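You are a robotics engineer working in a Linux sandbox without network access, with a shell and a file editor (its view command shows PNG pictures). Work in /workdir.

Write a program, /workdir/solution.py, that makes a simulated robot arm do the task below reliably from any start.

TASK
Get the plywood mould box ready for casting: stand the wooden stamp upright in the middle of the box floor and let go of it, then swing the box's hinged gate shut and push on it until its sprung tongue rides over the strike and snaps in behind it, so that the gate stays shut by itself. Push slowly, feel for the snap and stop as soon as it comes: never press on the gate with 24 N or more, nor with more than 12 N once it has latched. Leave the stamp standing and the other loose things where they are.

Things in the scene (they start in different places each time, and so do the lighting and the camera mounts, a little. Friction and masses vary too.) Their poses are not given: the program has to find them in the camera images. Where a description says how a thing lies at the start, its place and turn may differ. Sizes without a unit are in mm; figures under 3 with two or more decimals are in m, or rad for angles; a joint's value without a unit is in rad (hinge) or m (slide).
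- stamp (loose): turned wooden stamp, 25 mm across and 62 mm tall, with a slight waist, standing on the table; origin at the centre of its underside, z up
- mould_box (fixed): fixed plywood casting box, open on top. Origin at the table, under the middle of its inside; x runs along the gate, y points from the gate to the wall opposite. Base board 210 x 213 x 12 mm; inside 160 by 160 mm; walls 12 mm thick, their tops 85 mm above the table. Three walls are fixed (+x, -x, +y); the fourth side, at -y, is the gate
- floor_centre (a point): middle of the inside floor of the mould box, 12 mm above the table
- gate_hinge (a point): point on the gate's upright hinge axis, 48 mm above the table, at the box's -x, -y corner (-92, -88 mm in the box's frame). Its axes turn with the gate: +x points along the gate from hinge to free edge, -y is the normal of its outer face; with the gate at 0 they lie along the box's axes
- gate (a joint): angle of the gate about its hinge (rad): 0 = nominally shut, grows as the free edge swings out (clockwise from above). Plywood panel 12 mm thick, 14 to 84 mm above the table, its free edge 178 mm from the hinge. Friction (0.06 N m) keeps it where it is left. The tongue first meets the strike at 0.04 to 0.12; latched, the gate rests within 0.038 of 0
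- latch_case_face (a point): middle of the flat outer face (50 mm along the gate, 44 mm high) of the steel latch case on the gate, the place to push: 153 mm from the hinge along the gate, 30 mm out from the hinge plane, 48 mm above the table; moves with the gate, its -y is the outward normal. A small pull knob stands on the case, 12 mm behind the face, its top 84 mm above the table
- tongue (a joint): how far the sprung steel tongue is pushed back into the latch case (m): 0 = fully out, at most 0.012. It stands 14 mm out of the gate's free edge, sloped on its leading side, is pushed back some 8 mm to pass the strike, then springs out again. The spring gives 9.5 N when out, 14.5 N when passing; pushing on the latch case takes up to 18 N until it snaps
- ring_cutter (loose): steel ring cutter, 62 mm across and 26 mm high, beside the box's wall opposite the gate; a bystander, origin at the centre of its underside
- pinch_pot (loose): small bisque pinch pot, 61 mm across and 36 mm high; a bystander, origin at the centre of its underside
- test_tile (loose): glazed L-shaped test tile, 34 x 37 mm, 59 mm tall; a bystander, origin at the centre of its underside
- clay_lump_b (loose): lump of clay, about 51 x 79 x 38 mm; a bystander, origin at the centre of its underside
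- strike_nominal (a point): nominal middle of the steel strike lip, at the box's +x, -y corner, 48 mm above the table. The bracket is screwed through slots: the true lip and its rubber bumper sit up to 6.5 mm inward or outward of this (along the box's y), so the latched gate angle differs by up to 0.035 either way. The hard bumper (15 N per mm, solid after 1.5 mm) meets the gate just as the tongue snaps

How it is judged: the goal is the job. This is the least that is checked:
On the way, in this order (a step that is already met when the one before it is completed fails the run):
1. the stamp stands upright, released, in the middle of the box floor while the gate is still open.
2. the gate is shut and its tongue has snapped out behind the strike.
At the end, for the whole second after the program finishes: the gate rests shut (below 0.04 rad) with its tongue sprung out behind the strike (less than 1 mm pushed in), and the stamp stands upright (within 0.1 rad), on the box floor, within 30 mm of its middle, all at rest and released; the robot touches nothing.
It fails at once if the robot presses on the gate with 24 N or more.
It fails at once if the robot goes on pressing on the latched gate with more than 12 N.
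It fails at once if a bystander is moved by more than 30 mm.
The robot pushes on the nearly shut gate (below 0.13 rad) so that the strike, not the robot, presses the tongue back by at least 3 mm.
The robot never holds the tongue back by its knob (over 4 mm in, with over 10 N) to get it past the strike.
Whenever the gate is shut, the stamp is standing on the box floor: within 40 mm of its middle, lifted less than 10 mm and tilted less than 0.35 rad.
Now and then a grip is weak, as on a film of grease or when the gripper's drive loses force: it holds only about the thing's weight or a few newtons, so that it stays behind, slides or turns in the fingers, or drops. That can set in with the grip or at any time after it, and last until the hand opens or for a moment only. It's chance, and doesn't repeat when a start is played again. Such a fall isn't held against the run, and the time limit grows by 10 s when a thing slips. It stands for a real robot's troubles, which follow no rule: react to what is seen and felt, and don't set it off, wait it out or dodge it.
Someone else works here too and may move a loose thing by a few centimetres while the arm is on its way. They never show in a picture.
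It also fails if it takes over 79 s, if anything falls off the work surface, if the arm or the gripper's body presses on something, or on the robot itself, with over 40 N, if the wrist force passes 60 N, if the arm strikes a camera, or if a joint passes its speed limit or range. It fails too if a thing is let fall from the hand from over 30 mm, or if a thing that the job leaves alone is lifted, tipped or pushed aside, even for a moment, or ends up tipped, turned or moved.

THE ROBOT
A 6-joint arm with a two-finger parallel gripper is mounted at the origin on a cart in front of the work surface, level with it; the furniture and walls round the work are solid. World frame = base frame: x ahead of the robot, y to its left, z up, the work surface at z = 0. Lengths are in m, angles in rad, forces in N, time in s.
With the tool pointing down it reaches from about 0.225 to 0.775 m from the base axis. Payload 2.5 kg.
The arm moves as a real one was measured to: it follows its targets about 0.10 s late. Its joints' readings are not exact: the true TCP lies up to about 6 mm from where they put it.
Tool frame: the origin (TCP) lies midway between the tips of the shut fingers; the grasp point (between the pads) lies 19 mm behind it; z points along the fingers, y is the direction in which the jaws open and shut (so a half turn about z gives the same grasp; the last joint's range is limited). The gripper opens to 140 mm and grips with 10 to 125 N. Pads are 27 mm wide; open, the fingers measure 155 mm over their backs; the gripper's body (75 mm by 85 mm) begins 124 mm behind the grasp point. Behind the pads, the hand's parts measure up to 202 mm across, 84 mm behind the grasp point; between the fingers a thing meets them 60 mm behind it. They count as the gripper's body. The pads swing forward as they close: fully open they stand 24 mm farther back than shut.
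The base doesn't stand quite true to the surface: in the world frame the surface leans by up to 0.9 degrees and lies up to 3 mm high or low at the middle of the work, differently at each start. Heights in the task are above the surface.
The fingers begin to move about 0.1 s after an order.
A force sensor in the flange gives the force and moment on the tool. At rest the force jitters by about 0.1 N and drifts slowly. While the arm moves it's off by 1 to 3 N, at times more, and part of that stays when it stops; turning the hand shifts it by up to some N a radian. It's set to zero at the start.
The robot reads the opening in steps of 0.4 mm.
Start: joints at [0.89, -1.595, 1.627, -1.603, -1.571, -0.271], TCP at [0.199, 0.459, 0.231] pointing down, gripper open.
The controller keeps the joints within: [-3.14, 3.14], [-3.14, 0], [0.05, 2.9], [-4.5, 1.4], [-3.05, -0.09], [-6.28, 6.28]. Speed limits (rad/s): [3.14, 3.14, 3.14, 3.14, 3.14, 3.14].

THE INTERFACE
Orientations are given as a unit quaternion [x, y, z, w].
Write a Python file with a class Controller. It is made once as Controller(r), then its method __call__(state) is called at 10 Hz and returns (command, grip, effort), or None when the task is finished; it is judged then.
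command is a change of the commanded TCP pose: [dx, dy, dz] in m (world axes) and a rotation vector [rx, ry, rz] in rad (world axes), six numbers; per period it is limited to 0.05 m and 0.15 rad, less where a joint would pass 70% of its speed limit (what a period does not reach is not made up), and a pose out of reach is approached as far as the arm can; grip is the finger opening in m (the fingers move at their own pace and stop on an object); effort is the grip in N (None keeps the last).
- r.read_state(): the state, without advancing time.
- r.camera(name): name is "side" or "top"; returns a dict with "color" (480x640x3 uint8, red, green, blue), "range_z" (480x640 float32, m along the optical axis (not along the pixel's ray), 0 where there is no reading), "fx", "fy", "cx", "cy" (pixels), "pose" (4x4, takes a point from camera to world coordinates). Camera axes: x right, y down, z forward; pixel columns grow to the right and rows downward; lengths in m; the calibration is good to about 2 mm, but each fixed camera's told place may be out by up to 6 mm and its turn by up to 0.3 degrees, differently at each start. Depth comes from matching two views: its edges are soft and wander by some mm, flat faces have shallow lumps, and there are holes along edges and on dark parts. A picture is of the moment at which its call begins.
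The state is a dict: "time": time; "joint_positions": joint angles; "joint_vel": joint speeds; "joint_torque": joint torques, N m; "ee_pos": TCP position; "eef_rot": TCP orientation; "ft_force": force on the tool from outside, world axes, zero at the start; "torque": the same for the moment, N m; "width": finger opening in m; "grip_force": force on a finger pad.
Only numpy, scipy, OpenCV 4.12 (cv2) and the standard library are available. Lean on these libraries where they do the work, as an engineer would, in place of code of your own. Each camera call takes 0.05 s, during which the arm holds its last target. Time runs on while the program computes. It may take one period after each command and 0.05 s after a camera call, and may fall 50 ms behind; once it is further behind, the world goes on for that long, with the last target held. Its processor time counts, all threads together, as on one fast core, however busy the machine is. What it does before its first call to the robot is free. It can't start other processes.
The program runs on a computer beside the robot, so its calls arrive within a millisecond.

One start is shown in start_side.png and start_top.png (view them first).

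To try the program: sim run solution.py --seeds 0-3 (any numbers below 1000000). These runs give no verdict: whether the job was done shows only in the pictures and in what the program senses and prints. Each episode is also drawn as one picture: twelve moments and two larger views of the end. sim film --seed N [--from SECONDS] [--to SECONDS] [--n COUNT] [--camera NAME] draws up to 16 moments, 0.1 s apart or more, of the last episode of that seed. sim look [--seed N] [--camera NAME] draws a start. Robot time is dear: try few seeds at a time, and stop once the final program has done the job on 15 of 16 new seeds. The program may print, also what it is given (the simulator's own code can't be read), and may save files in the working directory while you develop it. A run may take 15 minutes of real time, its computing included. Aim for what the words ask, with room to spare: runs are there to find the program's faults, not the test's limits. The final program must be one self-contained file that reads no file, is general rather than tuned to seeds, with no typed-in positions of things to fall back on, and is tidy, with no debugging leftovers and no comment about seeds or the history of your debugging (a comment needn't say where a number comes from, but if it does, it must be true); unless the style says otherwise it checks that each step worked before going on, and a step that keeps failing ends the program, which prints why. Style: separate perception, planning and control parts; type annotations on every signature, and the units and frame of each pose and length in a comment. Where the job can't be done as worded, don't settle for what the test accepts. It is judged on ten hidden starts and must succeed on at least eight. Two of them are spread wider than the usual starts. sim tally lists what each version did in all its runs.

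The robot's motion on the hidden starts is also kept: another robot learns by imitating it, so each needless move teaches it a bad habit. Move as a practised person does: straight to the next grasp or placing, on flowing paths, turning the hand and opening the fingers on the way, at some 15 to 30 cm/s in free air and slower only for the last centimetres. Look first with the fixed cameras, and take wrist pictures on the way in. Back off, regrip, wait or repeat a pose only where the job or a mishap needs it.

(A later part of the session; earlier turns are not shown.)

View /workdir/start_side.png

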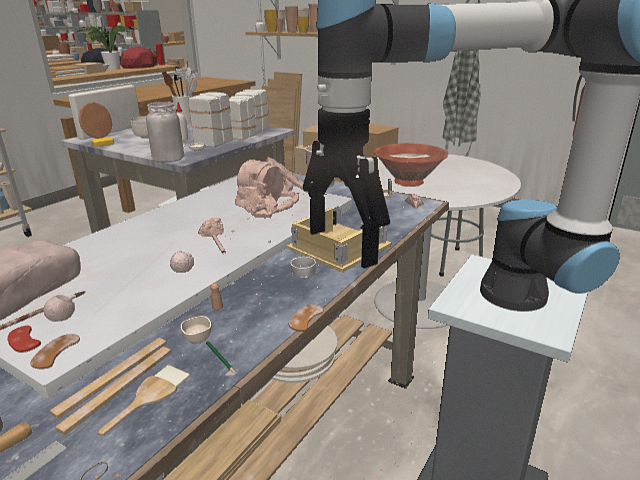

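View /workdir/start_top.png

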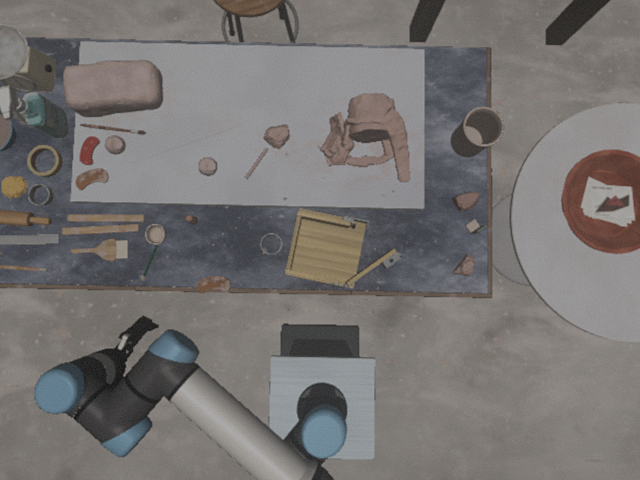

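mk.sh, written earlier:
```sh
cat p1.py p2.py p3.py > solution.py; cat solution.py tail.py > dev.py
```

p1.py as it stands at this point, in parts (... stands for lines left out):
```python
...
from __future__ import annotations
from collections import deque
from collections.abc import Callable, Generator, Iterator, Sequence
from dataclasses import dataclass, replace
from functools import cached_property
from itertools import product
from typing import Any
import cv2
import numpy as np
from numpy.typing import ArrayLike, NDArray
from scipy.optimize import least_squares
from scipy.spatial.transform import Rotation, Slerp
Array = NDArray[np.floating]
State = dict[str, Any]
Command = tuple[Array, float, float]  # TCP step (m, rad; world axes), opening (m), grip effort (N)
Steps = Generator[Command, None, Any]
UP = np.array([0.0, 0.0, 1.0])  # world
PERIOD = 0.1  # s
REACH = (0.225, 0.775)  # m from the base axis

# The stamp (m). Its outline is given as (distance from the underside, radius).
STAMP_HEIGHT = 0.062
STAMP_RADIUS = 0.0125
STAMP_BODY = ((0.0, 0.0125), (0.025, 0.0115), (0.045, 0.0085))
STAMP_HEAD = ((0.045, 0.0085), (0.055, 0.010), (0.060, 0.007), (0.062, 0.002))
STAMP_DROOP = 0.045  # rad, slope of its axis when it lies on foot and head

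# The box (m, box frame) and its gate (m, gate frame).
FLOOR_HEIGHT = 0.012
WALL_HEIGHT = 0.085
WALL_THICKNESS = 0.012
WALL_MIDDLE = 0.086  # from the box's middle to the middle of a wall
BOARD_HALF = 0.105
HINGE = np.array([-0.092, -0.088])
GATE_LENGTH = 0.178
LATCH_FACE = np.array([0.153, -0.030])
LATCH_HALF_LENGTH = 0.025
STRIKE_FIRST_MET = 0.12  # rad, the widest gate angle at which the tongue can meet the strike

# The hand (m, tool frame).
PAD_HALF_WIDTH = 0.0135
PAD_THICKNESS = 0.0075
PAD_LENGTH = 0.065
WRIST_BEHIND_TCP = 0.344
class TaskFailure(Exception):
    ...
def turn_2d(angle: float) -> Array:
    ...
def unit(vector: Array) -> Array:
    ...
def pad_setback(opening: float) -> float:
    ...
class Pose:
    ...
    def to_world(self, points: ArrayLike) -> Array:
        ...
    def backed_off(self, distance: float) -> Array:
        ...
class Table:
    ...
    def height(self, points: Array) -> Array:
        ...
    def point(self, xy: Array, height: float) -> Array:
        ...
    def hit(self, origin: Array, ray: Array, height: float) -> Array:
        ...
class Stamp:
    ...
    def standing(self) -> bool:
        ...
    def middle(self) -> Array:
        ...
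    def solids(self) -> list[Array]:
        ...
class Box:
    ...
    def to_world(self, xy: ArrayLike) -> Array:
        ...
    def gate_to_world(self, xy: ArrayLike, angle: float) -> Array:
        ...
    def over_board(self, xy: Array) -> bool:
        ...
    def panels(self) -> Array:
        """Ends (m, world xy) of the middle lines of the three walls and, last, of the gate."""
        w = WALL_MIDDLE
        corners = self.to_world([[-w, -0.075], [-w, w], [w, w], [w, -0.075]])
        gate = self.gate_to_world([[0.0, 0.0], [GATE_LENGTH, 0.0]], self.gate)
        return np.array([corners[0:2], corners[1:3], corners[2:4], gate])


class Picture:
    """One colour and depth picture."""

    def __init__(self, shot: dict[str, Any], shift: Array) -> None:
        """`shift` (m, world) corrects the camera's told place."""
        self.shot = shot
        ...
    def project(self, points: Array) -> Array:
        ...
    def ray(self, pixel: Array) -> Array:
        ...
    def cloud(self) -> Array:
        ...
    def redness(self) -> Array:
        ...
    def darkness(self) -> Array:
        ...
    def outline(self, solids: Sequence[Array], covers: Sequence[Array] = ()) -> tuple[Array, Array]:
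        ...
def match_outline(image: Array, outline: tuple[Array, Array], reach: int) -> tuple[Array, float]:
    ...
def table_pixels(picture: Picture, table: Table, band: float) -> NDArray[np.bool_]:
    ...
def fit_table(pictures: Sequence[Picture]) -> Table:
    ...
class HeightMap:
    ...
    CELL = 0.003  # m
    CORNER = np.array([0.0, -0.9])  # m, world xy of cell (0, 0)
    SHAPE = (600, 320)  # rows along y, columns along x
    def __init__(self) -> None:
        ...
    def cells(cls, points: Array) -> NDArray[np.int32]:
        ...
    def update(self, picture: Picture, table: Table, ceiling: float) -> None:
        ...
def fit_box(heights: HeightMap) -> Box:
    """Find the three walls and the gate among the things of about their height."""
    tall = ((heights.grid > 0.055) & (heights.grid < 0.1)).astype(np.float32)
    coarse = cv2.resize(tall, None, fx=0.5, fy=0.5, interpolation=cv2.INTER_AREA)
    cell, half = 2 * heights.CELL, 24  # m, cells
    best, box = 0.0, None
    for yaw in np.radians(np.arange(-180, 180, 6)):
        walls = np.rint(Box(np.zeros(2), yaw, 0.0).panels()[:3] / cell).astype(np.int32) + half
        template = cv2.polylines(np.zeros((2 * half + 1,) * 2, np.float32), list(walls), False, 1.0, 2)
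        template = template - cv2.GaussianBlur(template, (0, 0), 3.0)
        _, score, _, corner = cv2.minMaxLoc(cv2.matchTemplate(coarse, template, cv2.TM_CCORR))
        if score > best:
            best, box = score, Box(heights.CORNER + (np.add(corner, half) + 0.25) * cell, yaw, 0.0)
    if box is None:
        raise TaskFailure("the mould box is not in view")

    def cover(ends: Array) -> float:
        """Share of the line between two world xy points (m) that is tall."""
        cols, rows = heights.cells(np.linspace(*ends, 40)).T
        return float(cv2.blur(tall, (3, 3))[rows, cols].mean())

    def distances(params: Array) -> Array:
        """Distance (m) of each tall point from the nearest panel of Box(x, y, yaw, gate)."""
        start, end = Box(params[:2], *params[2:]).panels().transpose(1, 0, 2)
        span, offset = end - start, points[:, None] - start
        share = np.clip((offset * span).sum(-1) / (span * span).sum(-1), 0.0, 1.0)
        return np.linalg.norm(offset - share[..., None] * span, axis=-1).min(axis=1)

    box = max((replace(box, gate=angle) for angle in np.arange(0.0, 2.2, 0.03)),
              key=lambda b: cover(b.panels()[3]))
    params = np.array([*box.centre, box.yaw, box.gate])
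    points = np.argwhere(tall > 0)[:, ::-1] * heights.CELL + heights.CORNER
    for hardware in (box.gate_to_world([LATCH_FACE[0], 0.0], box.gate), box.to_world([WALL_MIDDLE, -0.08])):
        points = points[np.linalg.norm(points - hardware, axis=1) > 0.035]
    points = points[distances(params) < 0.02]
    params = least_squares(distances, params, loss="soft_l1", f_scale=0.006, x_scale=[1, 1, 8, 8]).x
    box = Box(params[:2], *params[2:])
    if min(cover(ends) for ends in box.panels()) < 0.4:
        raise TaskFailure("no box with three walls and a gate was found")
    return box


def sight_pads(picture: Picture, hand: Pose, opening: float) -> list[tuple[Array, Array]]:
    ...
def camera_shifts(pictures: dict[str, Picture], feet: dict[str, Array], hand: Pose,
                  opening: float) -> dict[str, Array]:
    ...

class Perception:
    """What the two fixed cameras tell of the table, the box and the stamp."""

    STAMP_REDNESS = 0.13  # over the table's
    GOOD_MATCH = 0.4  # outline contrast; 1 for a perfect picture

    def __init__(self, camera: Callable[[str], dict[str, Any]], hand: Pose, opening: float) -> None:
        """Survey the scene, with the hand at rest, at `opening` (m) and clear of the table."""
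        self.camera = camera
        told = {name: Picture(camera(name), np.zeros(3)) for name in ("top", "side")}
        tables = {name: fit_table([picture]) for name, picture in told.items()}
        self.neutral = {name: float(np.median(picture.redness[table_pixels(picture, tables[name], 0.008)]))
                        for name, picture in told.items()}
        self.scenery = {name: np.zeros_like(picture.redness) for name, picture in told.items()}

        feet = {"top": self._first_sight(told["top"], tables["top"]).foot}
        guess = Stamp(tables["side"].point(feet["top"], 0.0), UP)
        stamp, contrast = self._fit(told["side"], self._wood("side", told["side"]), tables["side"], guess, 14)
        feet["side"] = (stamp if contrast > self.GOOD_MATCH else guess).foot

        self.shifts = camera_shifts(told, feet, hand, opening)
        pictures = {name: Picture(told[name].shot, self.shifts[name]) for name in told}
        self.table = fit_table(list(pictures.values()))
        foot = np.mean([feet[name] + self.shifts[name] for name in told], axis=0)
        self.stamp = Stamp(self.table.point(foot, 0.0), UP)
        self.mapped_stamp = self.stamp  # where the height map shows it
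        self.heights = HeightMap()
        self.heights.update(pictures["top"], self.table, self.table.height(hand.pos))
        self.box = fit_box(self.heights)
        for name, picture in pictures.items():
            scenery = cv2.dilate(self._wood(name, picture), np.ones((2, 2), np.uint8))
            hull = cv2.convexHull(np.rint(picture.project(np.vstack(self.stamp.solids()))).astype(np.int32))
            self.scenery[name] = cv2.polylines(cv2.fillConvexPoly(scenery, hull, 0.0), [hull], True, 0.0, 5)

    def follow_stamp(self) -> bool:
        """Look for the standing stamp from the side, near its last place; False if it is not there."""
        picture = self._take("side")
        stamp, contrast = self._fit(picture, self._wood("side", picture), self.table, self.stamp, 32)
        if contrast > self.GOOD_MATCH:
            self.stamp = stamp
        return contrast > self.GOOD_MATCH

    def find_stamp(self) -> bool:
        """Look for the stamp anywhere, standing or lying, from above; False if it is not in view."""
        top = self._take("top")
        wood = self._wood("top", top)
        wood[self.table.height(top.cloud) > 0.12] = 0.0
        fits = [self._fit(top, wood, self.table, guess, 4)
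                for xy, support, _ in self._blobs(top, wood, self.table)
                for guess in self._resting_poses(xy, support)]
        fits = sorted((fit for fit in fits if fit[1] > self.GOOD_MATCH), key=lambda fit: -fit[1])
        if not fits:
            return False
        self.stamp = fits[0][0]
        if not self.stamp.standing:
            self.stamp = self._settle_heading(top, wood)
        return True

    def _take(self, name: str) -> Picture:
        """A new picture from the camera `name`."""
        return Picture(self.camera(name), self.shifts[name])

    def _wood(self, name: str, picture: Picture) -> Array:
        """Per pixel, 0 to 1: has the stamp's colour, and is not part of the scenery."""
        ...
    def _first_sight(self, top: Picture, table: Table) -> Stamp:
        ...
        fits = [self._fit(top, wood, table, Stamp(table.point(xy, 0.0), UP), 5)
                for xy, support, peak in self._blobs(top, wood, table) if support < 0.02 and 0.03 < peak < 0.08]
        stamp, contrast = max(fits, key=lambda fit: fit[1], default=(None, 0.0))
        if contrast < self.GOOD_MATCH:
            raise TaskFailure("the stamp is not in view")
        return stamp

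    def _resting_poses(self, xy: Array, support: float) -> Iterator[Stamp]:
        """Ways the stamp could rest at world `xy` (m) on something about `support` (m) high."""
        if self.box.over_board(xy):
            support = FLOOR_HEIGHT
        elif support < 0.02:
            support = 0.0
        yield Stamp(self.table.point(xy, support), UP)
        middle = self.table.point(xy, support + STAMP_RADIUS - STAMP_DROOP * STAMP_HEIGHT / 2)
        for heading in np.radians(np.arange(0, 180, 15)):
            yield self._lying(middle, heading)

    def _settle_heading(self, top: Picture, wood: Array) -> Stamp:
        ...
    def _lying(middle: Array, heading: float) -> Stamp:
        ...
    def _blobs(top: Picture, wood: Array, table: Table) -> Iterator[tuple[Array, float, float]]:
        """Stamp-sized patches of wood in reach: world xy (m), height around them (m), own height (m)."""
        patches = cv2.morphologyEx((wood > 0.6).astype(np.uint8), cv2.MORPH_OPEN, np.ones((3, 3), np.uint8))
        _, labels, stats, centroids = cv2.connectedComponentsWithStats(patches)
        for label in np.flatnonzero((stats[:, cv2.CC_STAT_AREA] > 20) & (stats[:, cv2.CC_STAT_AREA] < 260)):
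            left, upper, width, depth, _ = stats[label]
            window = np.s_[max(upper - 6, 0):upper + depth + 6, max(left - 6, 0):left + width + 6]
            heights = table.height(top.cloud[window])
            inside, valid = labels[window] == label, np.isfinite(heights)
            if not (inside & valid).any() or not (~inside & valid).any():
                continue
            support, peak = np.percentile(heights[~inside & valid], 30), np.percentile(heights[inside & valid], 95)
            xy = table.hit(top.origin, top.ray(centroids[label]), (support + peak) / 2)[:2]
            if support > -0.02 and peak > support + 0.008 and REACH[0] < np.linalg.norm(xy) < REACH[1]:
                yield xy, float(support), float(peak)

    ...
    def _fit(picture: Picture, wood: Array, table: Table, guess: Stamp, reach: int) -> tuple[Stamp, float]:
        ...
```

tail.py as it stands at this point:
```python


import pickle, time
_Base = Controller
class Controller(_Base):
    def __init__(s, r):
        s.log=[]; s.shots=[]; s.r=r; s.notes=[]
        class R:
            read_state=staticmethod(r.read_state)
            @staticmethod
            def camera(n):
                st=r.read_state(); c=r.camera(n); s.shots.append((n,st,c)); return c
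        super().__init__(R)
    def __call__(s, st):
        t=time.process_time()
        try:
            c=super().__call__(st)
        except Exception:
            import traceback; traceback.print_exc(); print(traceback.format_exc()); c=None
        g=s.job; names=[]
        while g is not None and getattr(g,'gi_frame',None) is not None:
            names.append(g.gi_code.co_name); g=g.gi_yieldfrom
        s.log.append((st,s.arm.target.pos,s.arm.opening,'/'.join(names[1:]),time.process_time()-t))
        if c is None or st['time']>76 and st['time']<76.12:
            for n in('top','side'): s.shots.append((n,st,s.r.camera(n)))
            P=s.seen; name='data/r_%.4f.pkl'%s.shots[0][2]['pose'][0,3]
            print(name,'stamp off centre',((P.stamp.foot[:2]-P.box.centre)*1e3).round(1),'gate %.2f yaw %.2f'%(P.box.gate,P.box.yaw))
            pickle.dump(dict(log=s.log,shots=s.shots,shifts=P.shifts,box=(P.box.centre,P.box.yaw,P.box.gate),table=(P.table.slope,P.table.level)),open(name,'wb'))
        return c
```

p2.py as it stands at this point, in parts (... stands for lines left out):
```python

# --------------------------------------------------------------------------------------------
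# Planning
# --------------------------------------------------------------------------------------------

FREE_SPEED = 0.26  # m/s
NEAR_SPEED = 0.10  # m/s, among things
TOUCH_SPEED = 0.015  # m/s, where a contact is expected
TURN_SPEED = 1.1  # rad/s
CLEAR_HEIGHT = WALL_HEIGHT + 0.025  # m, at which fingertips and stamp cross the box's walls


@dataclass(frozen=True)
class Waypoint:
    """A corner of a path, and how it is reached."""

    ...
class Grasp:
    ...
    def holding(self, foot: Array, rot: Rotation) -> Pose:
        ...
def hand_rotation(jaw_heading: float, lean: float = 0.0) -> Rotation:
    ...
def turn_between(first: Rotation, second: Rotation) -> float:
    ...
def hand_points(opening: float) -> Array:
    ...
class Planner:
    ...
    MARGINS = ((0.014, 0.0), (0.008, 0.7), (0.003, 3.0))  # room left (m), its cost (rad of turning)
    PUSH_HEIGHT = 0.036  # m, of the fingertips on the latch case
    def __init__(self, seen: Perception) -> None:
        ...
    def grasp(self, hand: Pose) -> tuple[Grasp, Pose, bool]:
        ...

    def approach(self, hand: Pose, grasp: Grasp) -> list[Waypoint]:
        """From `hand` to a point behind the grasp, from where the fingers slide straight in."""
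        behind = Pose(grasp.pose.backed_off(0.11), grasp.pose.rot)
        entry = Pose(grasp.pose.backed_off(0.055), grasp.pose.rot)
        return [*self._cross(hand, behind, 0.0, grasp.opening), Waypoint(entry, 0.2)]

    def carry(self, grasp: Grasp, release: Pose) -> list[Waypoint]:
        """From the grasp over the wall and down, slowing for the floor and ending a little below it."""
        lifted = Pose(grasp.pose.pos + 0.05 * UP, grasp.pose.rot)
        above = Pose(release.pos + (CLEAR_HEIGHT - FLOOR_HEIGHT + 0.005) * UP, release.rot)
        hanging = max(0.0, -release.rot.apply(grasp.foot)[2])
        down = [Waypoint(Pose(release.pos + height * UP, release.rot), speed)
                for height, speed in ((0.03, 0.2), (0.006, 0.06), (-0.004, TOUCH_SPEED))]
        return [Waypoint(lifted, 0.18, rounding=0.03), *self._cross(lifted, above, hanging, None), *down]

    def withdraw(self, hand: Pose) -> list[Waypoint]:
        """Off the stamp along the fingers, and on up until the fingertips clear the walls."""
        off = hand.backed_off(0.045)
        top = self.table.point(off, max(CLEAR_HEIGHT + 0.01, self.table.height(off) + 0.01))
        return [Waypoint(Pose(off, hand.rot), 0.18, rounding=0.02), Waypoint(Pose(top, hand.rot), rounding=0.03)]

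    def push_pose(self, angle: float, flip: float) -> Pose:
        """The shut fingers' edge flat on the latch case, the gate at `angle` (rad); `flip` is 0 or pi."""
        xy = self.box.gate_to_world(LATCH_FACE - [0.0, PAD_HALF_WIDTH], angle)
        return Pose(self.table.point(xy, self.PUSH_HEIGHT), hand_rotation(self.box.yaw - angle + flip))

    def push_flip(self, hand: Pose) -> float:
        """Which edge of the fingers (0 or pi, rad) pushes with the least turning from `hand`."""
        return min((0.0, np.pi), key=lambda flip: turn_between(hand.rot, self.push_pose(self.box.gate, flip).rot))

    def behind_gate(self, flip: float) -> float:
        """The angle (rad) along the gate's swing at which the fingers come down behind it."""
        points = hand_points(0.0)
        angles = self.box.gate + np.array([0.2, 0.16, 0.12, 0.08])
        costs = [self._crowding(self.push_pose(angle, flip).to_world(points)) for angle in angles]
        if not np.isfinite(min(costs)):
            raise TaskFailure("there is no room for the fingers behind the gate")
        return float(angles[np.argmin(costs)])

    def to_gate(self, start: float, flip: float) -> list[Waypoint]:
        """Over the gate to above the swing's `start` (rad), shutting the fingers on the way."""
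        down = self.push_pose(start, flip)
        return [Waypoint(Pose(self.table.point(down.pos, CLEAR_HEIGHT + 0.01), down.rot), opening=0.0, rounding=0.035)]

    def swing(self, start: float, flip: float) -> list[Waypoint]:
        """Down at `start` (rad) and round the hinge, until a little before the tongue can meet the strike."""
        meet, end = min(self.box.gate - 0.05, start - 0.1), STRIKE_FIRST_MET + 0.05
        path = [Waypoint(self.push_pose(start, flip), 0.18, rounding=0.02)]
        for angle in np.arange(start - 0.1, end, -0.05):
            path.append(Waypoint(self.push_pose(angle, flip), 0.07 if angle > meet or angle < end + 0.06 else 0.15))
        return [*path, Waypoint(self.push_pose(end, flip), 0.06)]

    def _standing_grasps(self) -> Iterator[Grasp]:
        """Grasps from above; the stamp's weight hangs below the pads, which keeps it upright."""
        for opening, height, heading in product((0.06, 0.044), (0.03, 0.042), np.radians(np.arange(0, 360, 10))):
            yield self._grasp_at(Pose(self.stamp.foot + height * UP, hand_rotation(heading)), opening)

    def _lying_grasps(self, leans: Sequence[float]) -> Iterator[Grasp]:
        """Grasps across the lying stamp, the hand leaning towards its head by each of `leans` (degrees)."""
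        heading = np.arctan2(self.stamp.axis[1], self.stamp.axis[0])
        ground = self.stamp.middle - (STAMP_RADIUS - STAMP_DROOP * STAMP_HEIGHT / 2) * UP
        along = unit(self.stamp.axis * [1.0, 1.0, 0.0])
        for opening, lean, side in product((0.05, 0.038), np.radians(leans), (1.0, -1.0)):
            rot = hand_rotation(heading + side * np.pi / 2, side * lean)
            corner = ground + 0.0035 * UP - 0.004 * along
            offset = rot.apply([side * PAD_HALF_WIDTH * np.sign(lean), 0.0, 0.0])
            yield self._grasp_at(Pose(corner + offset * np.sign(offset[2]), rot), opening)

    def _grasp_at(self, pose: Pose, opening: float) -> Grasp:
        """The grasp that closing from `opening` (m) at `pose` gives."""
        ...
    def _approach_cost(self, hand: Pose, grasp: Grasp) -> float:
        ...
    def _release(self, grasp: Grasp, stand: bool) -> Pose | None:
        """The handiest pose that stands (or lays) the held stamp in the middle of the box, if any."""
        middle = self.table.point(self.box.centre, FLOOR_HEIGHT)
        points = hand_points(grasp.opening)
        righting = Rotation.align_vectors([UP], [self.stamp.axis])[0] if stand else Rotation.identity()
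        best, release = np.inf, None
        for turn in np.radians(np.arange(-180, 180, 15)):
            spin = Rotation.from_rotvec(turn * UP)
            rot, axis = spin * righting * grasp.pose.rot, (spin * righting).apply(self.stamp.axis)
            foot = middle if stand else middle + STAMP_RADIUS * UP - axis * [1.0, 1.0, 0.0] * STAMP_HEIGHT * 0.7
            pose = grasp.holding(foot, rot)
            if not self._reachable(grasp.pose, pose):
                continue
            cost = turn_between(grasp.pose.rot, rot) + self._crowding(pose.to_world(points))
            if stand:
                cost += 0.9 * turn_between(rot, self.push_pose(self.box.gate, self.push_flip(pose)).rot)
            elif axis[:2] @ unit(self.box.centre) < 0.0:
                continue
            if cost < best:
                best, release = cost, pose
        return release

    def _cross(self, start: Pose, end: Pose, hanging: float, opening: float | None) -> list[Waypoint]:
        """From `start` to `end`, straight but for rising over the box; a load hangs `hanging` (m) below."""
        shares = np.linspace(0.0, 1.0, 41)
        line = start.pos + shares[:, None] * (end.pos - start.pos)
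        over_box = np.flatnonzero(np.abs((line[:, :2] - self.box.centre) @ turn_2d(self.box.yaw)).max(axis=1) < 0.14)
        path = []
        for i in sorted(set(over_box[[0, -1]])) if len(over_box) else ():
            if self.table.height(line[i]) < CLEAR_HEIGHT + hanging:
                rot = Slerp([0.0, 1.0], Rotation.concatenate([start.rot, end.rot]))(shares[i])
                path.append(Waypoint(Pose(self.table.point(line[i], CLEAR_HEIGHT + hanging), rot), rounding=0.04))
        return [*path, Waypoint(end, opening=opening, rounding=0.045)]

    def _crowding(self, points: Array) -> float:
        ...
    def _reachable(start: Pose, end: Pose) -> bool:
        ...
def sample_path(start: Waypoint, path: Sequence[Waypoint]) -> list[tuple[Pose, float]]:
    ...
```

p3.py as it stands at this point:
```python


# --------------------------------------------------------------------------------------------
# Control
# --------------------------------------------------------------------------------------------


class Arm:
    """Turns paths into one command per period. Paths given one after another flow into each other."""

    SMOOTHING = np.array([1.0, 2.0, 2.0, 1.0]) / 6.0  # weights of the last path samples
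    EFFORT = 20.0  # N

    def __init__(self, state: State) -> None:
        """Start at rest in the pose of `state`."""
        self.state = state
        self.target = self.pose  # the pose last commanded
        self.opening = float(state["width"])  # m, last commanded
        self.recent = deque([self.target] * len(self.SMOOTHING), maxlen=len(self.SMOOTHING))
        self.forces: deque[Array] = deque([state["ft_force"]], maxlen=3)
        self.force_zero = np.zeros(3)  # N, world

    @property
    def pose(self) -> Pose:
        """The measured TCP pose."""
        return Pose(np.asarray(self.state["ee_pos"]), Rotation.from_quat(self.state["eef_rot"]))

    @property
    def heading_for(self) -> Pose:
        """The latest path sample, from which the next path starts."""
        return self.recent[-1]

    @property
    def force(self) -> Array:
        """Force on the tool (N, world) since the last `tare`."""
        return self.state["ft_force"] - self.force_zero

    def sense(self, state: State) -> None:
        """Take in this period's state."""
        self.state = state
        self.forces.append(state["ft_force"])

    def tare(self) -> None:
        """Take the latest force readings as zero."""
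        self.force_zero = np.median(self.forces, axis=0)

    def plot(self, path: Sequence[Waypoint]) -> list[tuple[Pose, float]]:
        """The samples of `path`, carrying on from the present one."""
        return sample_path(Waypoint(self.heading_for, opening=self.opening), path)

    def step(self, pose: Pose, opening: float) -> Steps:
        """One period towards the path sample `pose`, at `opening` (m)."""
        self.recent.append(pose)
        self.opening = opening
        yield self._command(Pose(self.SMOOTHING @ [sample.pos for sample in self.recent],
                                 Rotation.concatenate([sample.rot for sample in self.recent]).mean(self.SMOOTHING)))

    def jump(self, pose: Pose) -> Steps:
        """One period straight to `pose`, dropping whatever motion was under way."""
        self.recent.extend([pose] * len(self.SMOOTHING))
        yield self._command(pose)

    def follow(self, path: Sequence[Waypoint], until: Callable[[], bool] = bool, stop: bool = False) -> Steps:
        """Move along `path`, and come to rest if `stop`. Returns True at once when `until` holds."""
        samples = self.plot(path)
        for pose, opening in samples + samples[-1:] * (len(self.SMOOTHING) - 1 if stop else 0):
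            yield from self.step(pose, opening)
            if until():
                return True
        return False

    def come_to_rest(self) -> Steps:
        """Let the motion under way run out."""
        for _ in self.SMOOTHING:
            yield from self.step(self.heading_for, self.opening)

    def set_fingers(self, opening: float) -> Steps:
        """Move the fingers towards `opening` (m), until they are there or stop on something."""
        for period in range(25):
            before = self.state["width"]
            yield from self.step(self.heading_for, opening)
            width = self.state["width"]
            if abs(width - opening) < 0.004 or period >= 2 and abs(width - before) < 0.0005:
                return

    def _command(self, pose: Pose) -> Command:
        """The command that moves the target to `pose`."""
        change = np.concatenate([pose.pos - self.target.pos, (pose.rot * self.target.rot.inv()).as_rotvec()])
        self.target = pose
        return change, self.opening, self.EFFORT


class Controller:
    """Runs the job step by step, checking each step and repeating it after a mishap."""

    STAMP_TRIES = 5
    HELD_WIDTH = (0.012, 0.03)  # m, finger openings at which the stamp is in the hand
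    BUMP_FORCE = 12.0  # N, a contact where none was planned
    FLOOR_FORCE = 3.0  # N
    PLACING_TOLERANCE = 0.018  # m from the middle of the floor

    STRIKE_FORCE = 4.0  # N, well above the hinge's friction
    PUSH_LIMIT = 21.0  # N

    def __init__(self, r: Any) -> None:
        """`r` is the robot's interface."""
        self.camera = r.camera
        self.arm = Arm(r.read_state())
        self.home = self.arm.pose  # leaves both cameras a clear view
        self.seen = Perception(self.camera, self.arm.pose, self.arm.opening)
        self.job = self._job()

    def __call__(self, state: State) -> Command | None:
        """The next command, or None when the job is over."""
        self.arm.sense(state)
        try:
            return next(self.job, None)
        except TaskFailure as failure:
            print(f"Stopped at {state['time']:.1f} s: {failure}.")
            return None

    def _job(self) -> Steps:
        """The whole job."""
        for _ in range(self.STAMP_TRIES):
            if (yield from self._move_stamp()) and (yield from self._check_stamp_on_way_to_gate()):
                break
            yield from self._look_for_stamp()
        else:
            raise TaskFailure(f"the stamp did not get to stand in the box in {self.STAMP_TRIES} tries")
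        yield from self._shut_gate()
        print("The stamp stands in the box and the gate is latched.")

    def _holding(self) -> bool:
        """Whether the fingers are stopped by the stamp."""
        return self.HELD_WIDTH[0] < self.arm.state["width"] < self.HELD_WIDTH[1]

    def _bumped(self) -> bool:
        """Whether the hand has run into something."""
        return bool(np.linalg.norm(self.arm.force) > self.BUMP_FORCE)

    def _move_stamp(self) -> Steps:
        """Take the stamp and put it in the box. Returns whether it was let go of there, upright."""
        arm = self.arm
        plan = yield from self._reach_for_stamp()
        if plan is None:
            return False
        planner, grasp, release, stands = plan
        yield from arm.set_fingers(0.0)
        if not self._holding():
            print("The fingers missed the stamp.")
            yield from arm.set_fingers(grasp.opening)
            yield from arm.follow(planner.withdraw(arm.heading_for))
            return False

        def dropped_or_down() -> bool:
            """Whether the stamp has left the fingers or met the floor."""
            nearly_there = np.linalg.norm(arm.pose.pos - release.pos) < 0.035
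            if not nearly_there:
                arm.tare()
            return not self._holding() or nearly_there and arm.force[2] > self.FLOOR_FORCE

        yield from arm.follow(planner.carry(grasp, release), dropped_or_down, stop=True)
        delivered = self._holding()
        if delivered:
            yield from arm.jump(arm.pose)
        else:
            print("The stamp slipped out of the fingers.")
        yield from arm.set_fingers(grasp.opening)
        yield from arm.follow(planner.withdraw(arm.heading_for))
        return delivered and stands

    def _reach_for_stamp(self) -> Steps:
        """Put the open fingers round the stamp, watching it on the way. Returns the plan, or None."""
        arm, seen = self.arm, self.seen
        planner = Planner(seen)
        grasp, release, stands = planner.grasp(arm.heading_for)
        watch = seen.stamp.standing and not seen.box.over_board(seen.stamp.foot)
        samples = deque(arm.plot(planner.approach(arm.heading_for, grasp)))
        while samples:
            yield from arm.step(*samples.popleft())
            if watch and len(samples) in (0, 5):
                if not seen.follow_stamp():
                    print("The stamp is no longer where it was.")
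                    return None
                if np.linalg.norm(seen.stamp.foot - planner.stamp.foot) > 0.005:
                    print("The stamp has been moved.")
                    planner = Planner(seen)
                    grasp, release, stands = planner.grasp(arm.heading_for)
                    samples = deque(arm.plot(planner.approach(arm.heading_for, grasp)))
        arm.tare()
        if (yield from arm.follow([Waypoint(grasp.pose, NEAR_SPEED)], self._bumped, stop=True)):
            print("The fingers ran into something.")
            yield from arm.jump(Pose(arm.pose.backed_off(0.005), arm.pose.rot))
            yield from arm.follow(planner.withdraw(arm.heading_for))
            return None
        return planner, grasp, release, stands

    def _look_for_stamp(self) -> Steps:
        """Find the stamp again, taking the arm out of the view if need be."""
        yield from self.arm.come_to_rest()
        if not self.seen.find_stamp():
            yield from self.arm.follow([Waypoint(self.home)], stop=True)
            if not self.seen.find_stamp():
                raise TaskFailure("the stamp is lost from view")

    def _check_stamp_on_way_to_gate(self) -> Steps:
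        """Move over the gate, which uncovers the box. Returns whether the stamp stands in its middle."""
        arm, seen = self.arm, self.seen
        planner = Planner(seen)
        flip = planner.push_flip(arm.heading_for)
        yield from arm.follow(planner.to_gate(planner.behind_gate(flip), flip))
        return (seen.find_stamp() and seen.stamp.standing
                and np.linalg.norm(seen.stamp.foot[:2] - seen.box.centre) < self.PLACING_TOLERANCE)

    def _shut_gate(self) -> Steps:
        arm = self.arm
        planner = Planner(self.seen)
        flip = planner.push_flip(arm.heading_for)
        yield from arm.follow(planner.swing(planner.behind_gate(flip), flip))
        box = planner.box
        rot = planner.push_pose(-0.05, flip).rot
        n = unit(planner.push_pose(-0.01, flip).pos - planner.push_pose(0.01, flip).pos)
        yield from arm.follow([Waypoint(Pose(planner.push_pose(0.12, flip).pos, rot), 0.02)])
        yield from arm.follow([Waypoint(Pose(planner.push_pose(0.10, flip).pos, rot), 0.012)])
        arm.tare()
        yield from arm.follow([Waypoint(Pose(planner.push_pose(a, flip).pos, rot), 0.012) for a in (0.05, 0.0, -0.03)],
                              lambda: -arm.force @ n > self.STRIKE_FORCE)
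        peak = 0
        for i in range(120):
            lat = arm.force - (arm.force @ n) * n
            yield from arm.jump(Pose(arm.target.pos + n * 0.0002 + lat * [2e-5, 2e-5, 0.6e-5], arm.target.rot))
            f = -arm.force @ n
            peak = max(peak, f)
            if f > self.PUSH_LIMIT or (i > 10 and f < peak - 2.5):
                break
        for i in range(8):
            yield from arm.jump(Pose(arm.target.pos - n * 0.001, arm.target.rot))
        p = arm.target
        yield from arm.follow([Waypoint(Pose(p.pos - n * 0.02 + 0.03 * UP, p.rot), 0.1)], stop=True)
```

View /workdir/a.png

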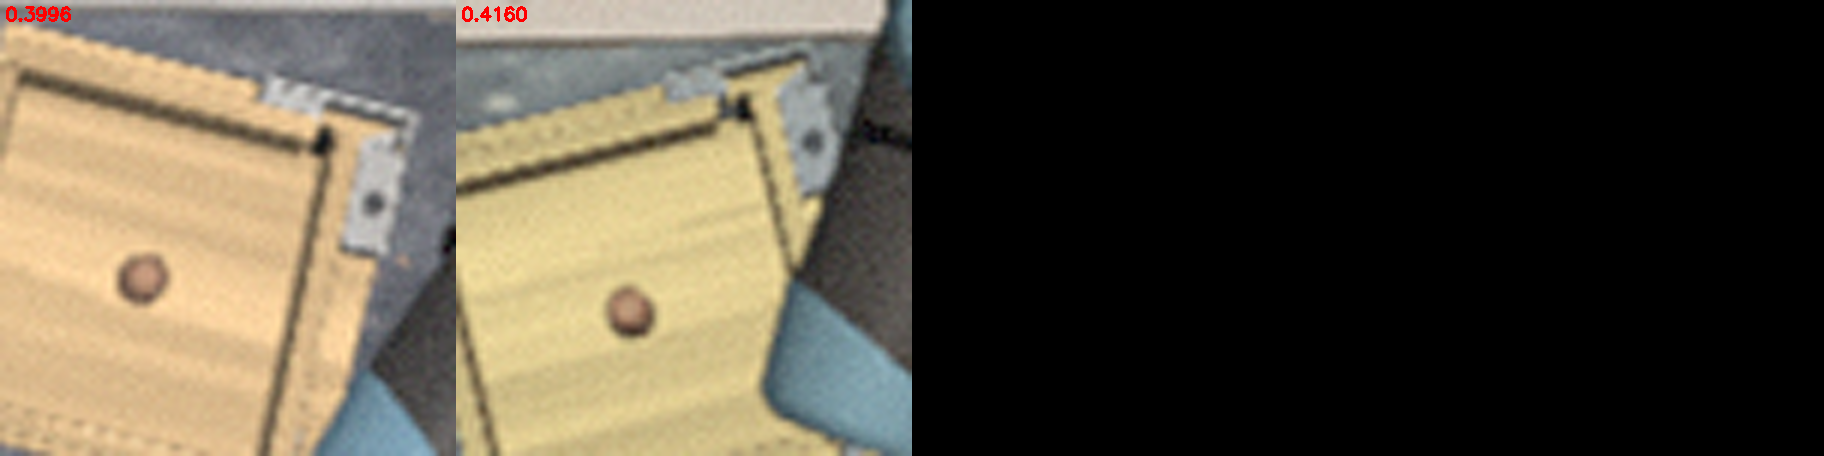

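```bash
cd /workdir; python3 - <<'E'
def sub(s,a,b):
    assert s.count(a)==1,(s.count(a),a);return s.replace(a,b)
def between(s,a,b,new):
    i=s.index(a);j=s.index(b,i) if b else len(s);return s[:i]+new+s[j:]
s=open('p1.py').read()
s=sub(s,"LATCH_FACE = np.array([0.153, -0.030])\nLATCH_HALF_LENGTH = 0.025\nSTRIKE_FIRST_MET = 0.12  # rad, the widest gate angle at which the tongue can meet the strike",
"LATCH_FACE = np.array([0.153, -0.030])\nSTRIKE_MET = (0.04, 0.12)  # rad, gate angles between which the tongue first meets the strike")
s=sub(s,'''        return np.array([corners[0:2], corners[1:3], corners[2:4], gate])
''','''        return np.array([corners[0:2], corners[1:3], corners[2:4], gate])

    def panel_distance(self, points: Array) -> Array:
        """Distance (m) of each of the world xy `points` (m) from the nearest panel's middle line."""
        start, end = self.panels().transpose(1, 0, 2)
        span, offset = end - start, points[:, None] - start
        share = np.clip((offset * span).sum(-1) / (span * span).sum(-1), 0.0, 1.0)
        return np.linalg.norm(offset - share[..., None] * span, axis=-1).min(axis=1)
''')
s=between(s,"    def distances(params","    box = max((replace","")
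s=sub(s,"    params = np.array([*box.centre, box.yaw, box.gate])\n","")
s=between(s,"    points = points[distances(params)","    box = Box(params[:2]",'''    points = points[box.panel_distance(points) < 0.02]
    params = least_squares(lambda p: Box(p[:2], *p[2:]).panel_distance(points), [*box.centre, box.yaw, box.gate],
                           loss="soft_l1", f_scale=0.006, x_scale=[1, 1, 8, 8]).x
''')
s=between(s,"    def find_stamp(","    def _take(",'''    def find_stamp(self) -> bool:
        """Look for the stamp anywhere, standing or lying, from above; False if it is not in full view."""
        top = self._take("top")
        wood = self._wood("top", top)
        fits = [self._fit(top, wood, self.table, guess, 4)
                for blob in self._blobs(top, wood, self.table) for guess in self._resting_poses(*blob)]
        stamp, contrast = max(fits, key=lambda fit: fit[1], default=(None, 0.0))
        if contrast > self.GOOD_MATCH:
            self.stamp = stamp if stamp.standing else self._refine_heading(top, wood, stamp)
        return contrast > self.GOOD_MATCH

''')
s=between(s,"    def _resting_poses(","    @staticmethod\n    def _lying",'''    def _resting_poses(self, xy: Array, support: float, peak: float) -> Iterator[Stamp]:
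        """Ways the stamp could rest at world `xy` (m), seen to rise from height `support` to `peak` (m)."""
        if self.box.over_board(xy):
            support = FLOOR_HEIGHT
        elif support < 0.02:
            support = 0.0
        if peak > support + 0.03:
            yield Stamp(self.table.point(xy, support), UP)
        for heading in np.radians(np.arange(0, 180, 15)):
            yield self._lying(self.table.point(xy, support + LYING_HEIGHT), heading)

    def _refine_heading(self, top: Picture, wood: Array, rough: Stamp) -> Stamp:
        """Refine the heading of the lying stamp, and tell its head from its foot with both cameras."""
        side = self._take("side")
        side_wood = self._wood("side", side)
        heading = np.arctan2(rough.axis[1], rough.axis[0])
        fits = []
        for flip, turn in product((0.0, np.pi), np.radians(np.arange(-12, 13, 4))):
            stamp, contrast = self._fit(top, wood, self.table, self._lying(rough.middle, heading + flip + turn), 2)
            fits.append((stamp, contrast + self._fit(side, side_wood, self.table, stamp, 2)[1]))
        return max(fits, key=lambda fit: fit[1])[0]

''')
s=sub(s,"STAMP_DROOP = 0.045  # rad, slope of its axis when it lies on foot and head\n","STAMP_DROOP = 0.045  # rad, slope of its axis when it lies on foot and head\nLYING_HEIGHT = STAMP_RADIUS - STAMP_DROOP * STAMP_HEIGHT / 2  # of its middle, when it lies\n")
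s=sub(s,'''        """Stamp-sized patches of wood in reach: world xy (m), height around them (m), own height (m)."""''','''        """Stamp-sized patches of wood in reach and not beside the arm: world xy, height around, own height (m)."""''')
s=sub(s,"            if not (inside & valid).any() or not (~inside & valid).any():","            if not (inside & valid).any() or not (~inside & valid).any() or (heights > 0.11).any():")
open('p1.py','w').write(s)

s=open('p2.py').read()
s=sub(s,"TOUCH_SPEED = 0.015  # m/s, where a contact is expected","TOUCH_SPEED = 0.012  # m/s, where a contact is expected")
s=sub(s,"CLEAR_HEIGHT = WALL_HEIGHT + 0.025  # m, at which fingertips and stamp cross the box's walls","CLEAR_HEIGHT = WALL_HEIGHT + 0.032  # m, at which fingertips and stamp cross the box's walls")
s=between(s,"    def carry(","    def _standing_grasps",'''    def carry(self, grasp: Grasp, release: Pose) -> list[Waypoint]:
        """From the grasp over the wall and down, slowing for the floor and ending a little below it."""
        lifted = Pose(grasp.pose.pos + 0.05 * UP, grasp.pose.rot)
        above = Pose(release.pos + (CLEAR_HEIGHT - FLOOR_HEIGHT + 0.002) * UP, release.rot)
        hanging = max(0.0, -release.rot.apply(grasp.foot)[2])
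        down = [Waypoint(Pose(release.pos + height * UP, release.rot), speed)
                for height, speed in ((0.032, 0.2), (0.004, 0.055), (-0.005, TOUCH_SPEED))]
        return [Waypoint(lifted, 0.18, rounding=0.03), *self._cross(lifted, above, hanging, None), *down]

    def withdraw(self, hand: Pose) -> list[Waypoint]:
        """Off the stamp along the fingers, and on up until the fingertips clear the walls."""
        off = hand.backed_off(0.045 if self.table.height(hand.pos) < CLEAR_HEIGHT - 0.045 else 0.0)
        top = self.table.point(off, max(CLEAR_HEIGHT, self.table.height(off)))
        return [Waypoint(Pose(off, hand.rot), 0.18, rounding=0.02), Waypoint(Pose(top, hand.rot))]

    def push_rotation(self, hand: Rotation) -> Rotation:
        """The hand's turn for the whole swing: its fingers' edge faces the shut gate, outer corner first."""
        turns = [hand_rotation(self.box.yaw + 0.05 + flip) for flip in (0.0, np.pi)]
        return min(turns, key=lambda turn: turn_between(hand, turn))

    def push_pose(self, angle: float, rot: Rotation) -> Pose:
        """The shut fingers' outer corner on the latch case, with the gate at `angle` (rad)."""
        corner = self.box.gate_to_world(LATCH_FACE + [PAD_THICKNESS, 0.0], angle)
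        xy = corner - turn_2d(self.box.yaw) @ [PAD_THICKNESS, PAD_HALF_WIDTH]
        return Pose(self.table.point(xy, self.PUSH_HEIGHT), rot)

    def push_direction(self, rot: Rotation) -> Array:
        """Unit vector (world) along which the latch case moves while the tongue rides the strike."""
        return unit(self.push_pose(0.0, rot).pos - self.push_pose(np.mean(STRIKE_MET), rot).pos)

    def swing_start(self, rot: Rotation) -> float:
        """The angle (rad) along the gate's swing at which the fingers come down behind it."""
        points = hand_points(0.0)
        angles = self.box.gate + np.array([0.18, 0.14, 0.1, 0.07])
        costs = [self._crowding(self.push_pose(angle, rot).to_world(points)) for angle in angles]
        if not np.isfinite(min(costs)):
            raise TaskFailure("there is no room for the fingers behind the gate")
        return float(angles[np.argmin(costs)])

    def to_gate(self, rot: Rotation) -> list[Waypoint]:
        """Over the gate to above the start of the swing, shutting the fingers on the way."""
        above = self.table.point(self.push_pose(self.swing_start(rot), rot).pos, CLEAR_HEIGHT)
        return [Waypoint(Pose(above, rot), opening=0.0)]

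    def swing(self, rot: Rotation) -> list[Waypoint]:
        """Down behind the gate and round the hinge, until a little before the tongue can meet the strike."""
        start, end = self.swing_start(rot), STRIKE_MET[1] + 0.02
        path = [Waypoint(self.push_pose(start, rot), 0.18, rounding=0.02)]
        for angle in np.arange(start - 0.1, end + 0.03, -0.05):
            touching_soon = angle > self.box.gate - 0.05
            path.append(Waypoint(self.push_pose(angle, rot), 0.08 if touching_soon else 0.15))
        return [*path, Waypoint(self.push_pose(end, rot), 0.06)]

    def creep(self, rot: Rotation) -> list[Waypoint]:
        """Slowly on round the hinge, well past the last angle at which the tongue can meet the strike."""
        return [Waypoint(self.push_pose(angle, rot), 0.015)
                for angle in np.linspace(STRIKE_MET[1], STRIKE_MET[0] - 0.09, 4)]

''')
s=sub(s,"(STAMP_RADIUS - STAMP_DROOP * STAMP_HEIGHT / 2) * UP","LYING_HEIGHT * UP")
s=sub(s,"self.push_pose(self.box.gate, self.push_flip(pose)).rot","self.push_rotation(rot)")
s=between(s,"        over_box = np.flatnonzero","        path = []",'''        inside = [self.box.over_board(point) for point in line]
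        over_box = np.flatnonzero((self.box.panel_distance(line[:, :2]) < 0.055) | inside)
''')
open('p2.py','w').write(s)

s=open('p3.py').read()
s=sub(s,"EFFORT = 20.0","EFFORT = 15.0")
s=sub(s,'''deque([state["ft_force"]], maxlen=3)''','''deque([state["ft_force"]], maxlen=7)''')
s=between(s,"    def tare(","    def plot(",'''    def tare(self) -> None:
        """Take the readings of about half a second ago as zero: the sensor drifts, but a contact is sudden."""
        self.force_zero = np.mean(list(self.forces)[:4], axis=0)

    def sudden_force(self) -> Array:
        """The force (N, world) that has come on within the last half second."""
        self.tare()
        return self.force

''')
s=between(s,"class Controller:",None,'''class Controller:
    """Runs the job step by step, checking each step and repeating it after a mishap."""

    STAMP_TRIES = 5
    HELD_WIDTH = (0.012, 0.032)  # m, finger openings at which the stamp is in the hand
    BUMP_FORCE = 9.0  # N, a contact where none was planned
    FLOOR_FORCE = 3.0  # N
    PLACING_TOLERANCE = 0.02  # m from the middle of the floor

    LATCH_TRIES = 3
    STRIKE_FORCE = 4.0  # N, well above the hinge's friction and below the tongue's spring
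    SNAP_DROP = 4.0  # N below the peak so far
    PUSH_LIMIT = 21.5  # N
    RIDE_LENGTH = (0.005, 0.018)  # m of push from meeting the strike: the least and the most before a snap
    SIDEWAYS_GIVE = np.array([2e-5, 2e-5, 0.6e-5])  # m per N and period, world

    def __init__(self, r: Any) -> None:
        """`r` is the robot's interface."""
        self.arm = Arm(r.read_state())
        self.home = self.arm.pose  # leaves both cameras a clear view
        self.seen = Perception(r.camera)
        self.job = self._job()

    def __call__(self, state: State) -> Command | None:
        """The next command, or None when the job is over."""
        self.arm.sense(state)
        try:
            return next(self.job, None)
        except TaskFailure as failure:
            print(f"Stopped at {state['time']:.1f} s: {failure}.")
            return None

    def _job(self) -> Steps:
        """The whole job."""
        self.seen.survey(self.arm.pose, self.arm.opening)
        for _ in range(self.STAMP_TRIES):
            if (yield from self._move_stamp()):
                yield from self._go_to_gate()
                if self.seen.find_stamp() and self._stamp_placed():
                    break
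            yield from self._look_for_stamp()
            if self._stamp_placed():
                yield from self._go_to_gate()
                break
        else:
            raise TaskFailure(f"the stamp did not get to stand in the box in {self.STAMP_TRIES} tries")
        yield from self._shut_gate()
        print("The stamp stands in the box and the gate is latched.")

    def _holding(self) -> bool:
        """Whether the fingers are stopped by the stamp."""
        return self.HELD_WIDTH[0] < self.arm.state["width"] < self.HELD_WIDTH[1]

    def _bumped(self) -> bool:
        """Whether the hand has just run into something."""
        return bool(np.linalg.norm(self.arm.sudden_force()) > self.BUMP_FORCE)

    def _stamp_placed(self) -> bool:
        """Whether the stamp was last seen standing in the middle of the box."""
        stamp, box = self.seen.stamp, self.seen.box
        return stamp.standing and bool(np.linalg.norm(stamp.foot[:2] - box.centre) < self.PLACING_TOLERANCE)

    def _move_stamp(self) -> Steps:
        """Take the stamp and put it in the box. Returns whether it was let go of there, upright."""
        arm = self.arm
        plan = yield from self._reach_for_stamp()
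        if plan is None:
            return False
        planner, grasp, release, stands = plan

        def lost_or_landed() -> bool:
            """Whether the stamp has left the fingers or met the floor."""
            nearly_there = np.linalg.norm(arm.pose.pos - release.pos) < 0.04
            return not self._holding() or nearly_there and arm.sudden_force()[2] > self.FLOOR_FORCE

        yield from arm.set_fingers(0.0)
        if self._holding():
            yield from arm.follow(planner.carry(grasp, release), lost_or_landed, stop=True)
        delivered = self._holding()
        if not delivered:
            print(f"{arm.state['time']:.1f} s: the stamp is not in the fingers.")
        if delivered or planner.table.height(arm.pose.pos) < WALL_HEIGHT:
            yield from arm.jump(arm.pose, grasp.opening)
            yield from arm.set_fingers(grasp.opening)
        yield from arm.follow(planner.withdraw(arm.heading_for))
        return delivered and stands

    def _reach_for_stamp(self) -> Steps:
        """Put the open fingers round the stamp, watching it on the way. Returns the plan, or None."""
        arm, seen = self.arm, self.seen
        planner = Planner(seen)
        grasp, release, stands = planner.grasp(arm.heading_for)
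        watch = seen.stamp.standing and not seen.box.over_board(seen.stamp.foot)
        samples = deque(arm.plot(planner.approach(arm.heading_for, grasp)))
        while samples:
            yield from arm.step(*samples.popleft())
            if watch and len(samples) in (0, 5):
                if not seen.follow_stamp():
                    print(f"{arm.state['time']:.1f} s: the stamp is no longer where it was.")
                    yield from arm.follow(planner.withdraw(arm.heading_for))
                    return None
                if np.linalg.norm(seen.stamp.foot - planner.stamp.foot) > 0.005:
                    print(f"{arm.state['time']:.1f} s: the stamp has been moved.")
                    planner = Planner(seen)
                    grasp, release, stands = planner.grasp(arm.heading_for)
                    samples = deque(arm.plot(planner.approach(arm.heading_for, grasp)))
        if (yield from arm.follow([Waypoint(grasp.pose, NEAR_SPEED)], self._bumped, stop=True)):
            print(f"{arm.state['time']:.1f} s: the fingers ran into something.")
            yield from arm.jump(Pose(arm.pose.backed_off(0.003), arm.pose.rot))
            yield from arm.follow(planner.withdraw(arm.heading_for))
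            return None
        return planner, grasp, release, stands

    def _look_for_stamp(self) -> Steps:
        """Find the stamp at rest, moving the arm out of the view as far as need be."""
        arm, seen = self.arm, self.seen
        yield from arm.come_to_rest()
        if seen.stamp.standing and seen.follow_stamp():
            return
        way_home = deque(arm.plot([Waypoint(self.home)]))
        last, misses = None, 0
        for _ in range(30):
            if seen.find_stamp():
                if last is not None and np.linalg.norm(seen.stamp.middle - last.middle) < 0.0015:
                    return
                last = seen.stamp
                yield from arm.come_to_rest()
            elif way_home:
                for _ in range(min(4, len(way_home))):
                    yield from arm.step(*way_home.popleft())
            elif misses < 5:
                misses += 1
                yield from arm.come_to_rest()
            else:
                raise TaskFailure("the stamp is lost from view")
        raise TaskFailure("the stamp does not come to rest")

    def _go_to_gate(self) -> Steps:
        """Move to above the place behind the gate, which also uncovers the box."""
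        planner = Planner(self.seen)
        yield from self.arm.follow(planner.to_gate(planner.push_rotation(self.arm.heading_for.rot)))

    def _shut_gate(self) -> Steps:
        """Swing the gate to, press it home and leave it."""
        arm, planner = self.arm, Planner(self.seen)
        rot = planner.push_rotation(arm.heading_for.rot)
        inward = planner.push_direction(rot)

        def on_strike() -> bool:
            """Whether the gate has just begun to push back."""
            return bool(-arm.sudden_force() @ inward > self.STRIKE_FORCE)

        met = yield from arm.follow([*planner.swing(rot), *planner.creep(rot)], on_strike, stop=True)
        strike = arm.pose.pos  # m, world
        trouble = "the fingers did not feel the tongue meet the strike"
        if met and np.linalg.norm(strike - planner.push_pose(np.mean(STRIKE_MET), rot).pos) > 0.025:
            trouble = "the fingers were stopped before the gate came near the strike"
        elif met:
            trouble = f"the gate did not latch in {self.LATCH_TRIES} tries"
            for _ in range(self.LATCH_TRIES):
                if (yield from self._press(strike, inward)):
                    trouble = ""
                    break
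                # A gate that has latched after all stays ahead of the fingers; otherwise it springs back.
                pressed = arm.pose.pos
                yield from arm.follow([Waypoint(Pose(strike - 0.006 * inward, rot), 0.03)], stop=True)
                if not (yield from arm.follow([Waypoint(Pose(pressed - 0.003 * inward, rot), TOUCH_SPEED)],
                                              on_strike, stop=True)):
                    trouble = "" if (pressed - strike) @ inward > self.RIDE_LENGTH[0] else "the gate is jammed"
                    break
        yield from arm.jump(Pose(arm.target.pos - 0.003 * inward, rot))
        away = arm.target.pos - 0.012 * inward
        yield from arm.follow([Waypoint(Pose(away, rot), 0.08),
                               Waypoint(Pose(away - 0.015 * inward + 0.06 * UP, rot), 0.18)], stop=True)
        if trouble:
            raise TaskFailure(trouble)

    def _press(self, strike: Array, inward: Array) -> Steps:
        """Push along `inward` from `strike` (m, world) until the tongue snaps. Returns whether it surely did.

        The fingers give way to sideways forces, which would only add friction to the push. A partial
        drop in force ends the push too, but does not count as sure.
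        """
        arm = self.arm
        peak = 0.0  # N
        while True:
            push, ridden = -arm.force @ inward, (arm.pose.pos - strike) @ inward  # N, m
            peak = max(peak, push)
            if push < peak - self.SNAP_DROP:
                return push < peak / 2 and ridden > self.RIDE_LENGTH[0]
            commanded = (arm.target.pos - strike) @ inward
            if np.linalg.norm(arm.force) > self.PUSH_LIMIT or commanded > self.RIDE_LENGTH[1]:
                return False
            speed = 0.005 if ridden < self.RIDE_LENGTH[0] else 0.0025  # m/s
            give = (arm.force + push * inward) * self.SIDEWAYS_GIVE
            yield from arm.jump(Pose(arm.target.pos + inward * speed * PERIOD + give, arm.target.rot))
''')
s=between(s,"    def jump(","    def follow(",'''    def jump(self, pose: Pose, opening: float | None = None) -> Steps:
        """One period straight to `pose`, dropping whatever motion was under way; `opening` is in m."""
        self.recent.extend([pose] * len(self.SMOOTHING))
        yield from self.step(pose, self.opening if opening is None else opening)

''')
open('p3.py','w').write(s)

s=open('p1.py').read()
s=between(s,"    def __init__(self, camera: Callable","        tables = {",'''    def __init__(self, camera: Callable[[str], dict[str, Any]], hand: Pose, opening: float) -> None:
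        """Survey the scene, with the hand at rest, at `opening` (m) and clear of the table."""
        self.camera = camera
        told = {name: Picture(camera(name), np.zeros(3)) for name in ("top", "side")}
''')
open('p1.py','w').write(s)
s=open('p3.py').read()
s=sub(s,"        self.seen = Perception(r.camera)\n        self.job = self._job()","        self.job = self._job(r.camera)")
s=sub(s,'''    def _job(self) -> Steps:
        """The whole job."""
        self.seen.survey(self.arm.pose, self.arm.opening)''','''    def _job(self, camera: Callable[[str], dict[str, Any]]) -> Steps:
        """The whole job."""
        self.seen = Perception(camera, self.arm.pose, self.arm.opening)''')
open('p3.py','w').write(s)

s=open('tail.py').read()
s=sub(s,"            pickle.dump(","""            pr=[l for l in s.log if '_press' in l[3]]
            if pr:
                z=s.log[s.log.index(pr[0]) if False else [id(x) for x in s.log].index(id(pr[0]))-4][0]['ft_force']; k=[id(x) for x in s.log].index(id(pr[-1]))
                print('press peak %.1f after'%max(np.linalg.norm(l[0]['ft_force']-z) for l in pr),[round(float(np.linalg.norm(l[0]['ft_force']-z)),1) for l in s.log[k+1:k+5]],'ride %.1f'%(1e3*np.linalg.norm(pr[-1][0]['ee_pos']-pr[0][0]['ee_pos'])),'t %.1f-%.1f'%(pr[0][0]['time'],pr[-1][0]['time']))
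            h=[l for l in s.log if l[2]==0 and l[3].startswith('_move_stamp/follow')]
            if h: print('carry width',sorted(set(round(l[0]['width']*1e3,1) for l in h)),'grip %.1f-%.1f'%(min(l[0]['grip_force'] for l in h),max(l[0]['grip_force'] for l in h)))
            pickle.dump(""")
open('tail.py','w').write(s)
E
sh mk.sh; sim run dev.py --seeds 2-7 | grep -v drawn
```

```text
seed 2: ran (17.02 s, 0.23 s of it while the program computed)
  peaks (forces smoothed over 0.04 s; joint_speed as a share of its limit): {'wrist_N': 17.37, 'joint_speed': 0.32}; upsets: ['stamp was moved 19 mm at 1.5 s']
  printed:
    2.0 s: the stamp has been moved.
    The stamp stands in the box and the gate is latched.
    data/r_0.3816.pkl stamp off centre [-0.9 -6.8] gate 0.68 yaw -0.21
    press peak 15.4 after [0.8, 1.0, 1.3, 1.5] ride 9.9 t 11.7-14.6
    carry width [20.4] grip 16.0-16.2
seed 3: ran (11.87 s, 0.22 s of it while the program computed)
  peaks (forces smoothed over 0.04 s; joint_speed as a share of its limit): {'wrist_N': 27.35, 'joint_speed': 0.3}; upsets: ['stamp was moved 25 mm at 0.9 s']
  printed:
    1.3 s: the stamp has been moved.
    Stopped at 10.5 s: the fingers were stopped before the gate came near the strike.
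    data/r_0.3799.pkl stamp off centre [-1.2 -5.2] gate 0.73 yaw 0.05
    carry width [20.8] grip 16.1-16.2
seed 4: ran (15.76 s, 0.21 s of it while the program computed)
  peaks (forces smoothed over 0.04 s; joint_speed as a share of its limit): {'wrist_N': 24.25, 'joint_speed': 0.34}
  printed:
    The stamp stands in the box and the gate is latched.
    data/r_0.4130.pkl stamp off centre [-1.6 -6.6] gate 0.61 yaw 0.16
    press peak 16.0 after [1.1, 0.9, 1.2, 1.1] ride 9.1 t 10.7-13.4
    carry width [20.8] grip 14.5-14.6
seed 5: ran (18.67 s, 0.23 s of it while the program computed)
  peaks (forces smoothed over 0.04 s; joint_speed as a share of its limit): {'wrist_N': 16.94, 'joint_speed': 0.4}
  printed:
    The stamp stands in the box and the gate is latched.
    data/r_0.3747.pkl stamp off centre [-2.5 -6. ] gate 0.69 yaw -0.10
    press peak 16.7 after [8.9, 0.3, 0.6, 0.6] ride 9.2 t 11.4-14.1
    carry width [20.4] grip 17.1-17.2
seed 6: ran (16.62 s, 0.17 s of it while the program computed)
  peaks (forces smoothed over 0.04 s; joint_speed as a share of its limit): {'wrist_N': 18.51, 'joint_speed': 0.39}
  printed:
    The stamp stands in the box and the gate is latched.
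    data/r_0.3971.pkl stamp off centre [ 1.2 -5.8] gate 0.49 yaw -0.08
    press peak 16.6 after [4.8, 1.3, 1.2, 1.5] ride 9.9 t 11.2-14.2
    carry width [20.0] grip 17.0-17.0
seed 7: ran (16.02 s, 0.17 s of it while the program computed)
  peaks (forces smoothed over 0.04 s; joint_speed as a share of its limit): {'wrist_N': 23.42, 'joint_speed': 0.26}
  printed:
    The stamp stands in the box and the gate is latched.
    data/r_0.3902.pkl stamp off centre [ 1.3 -5.1] gate 0.59 yaw -0.12
    press peak 16.6 after [0.7, 0.5, 0.7, 1.3] ride 10.5 t 10.4-13.6
    carry width [20.4] grip 16.1-16.3
6 run
```

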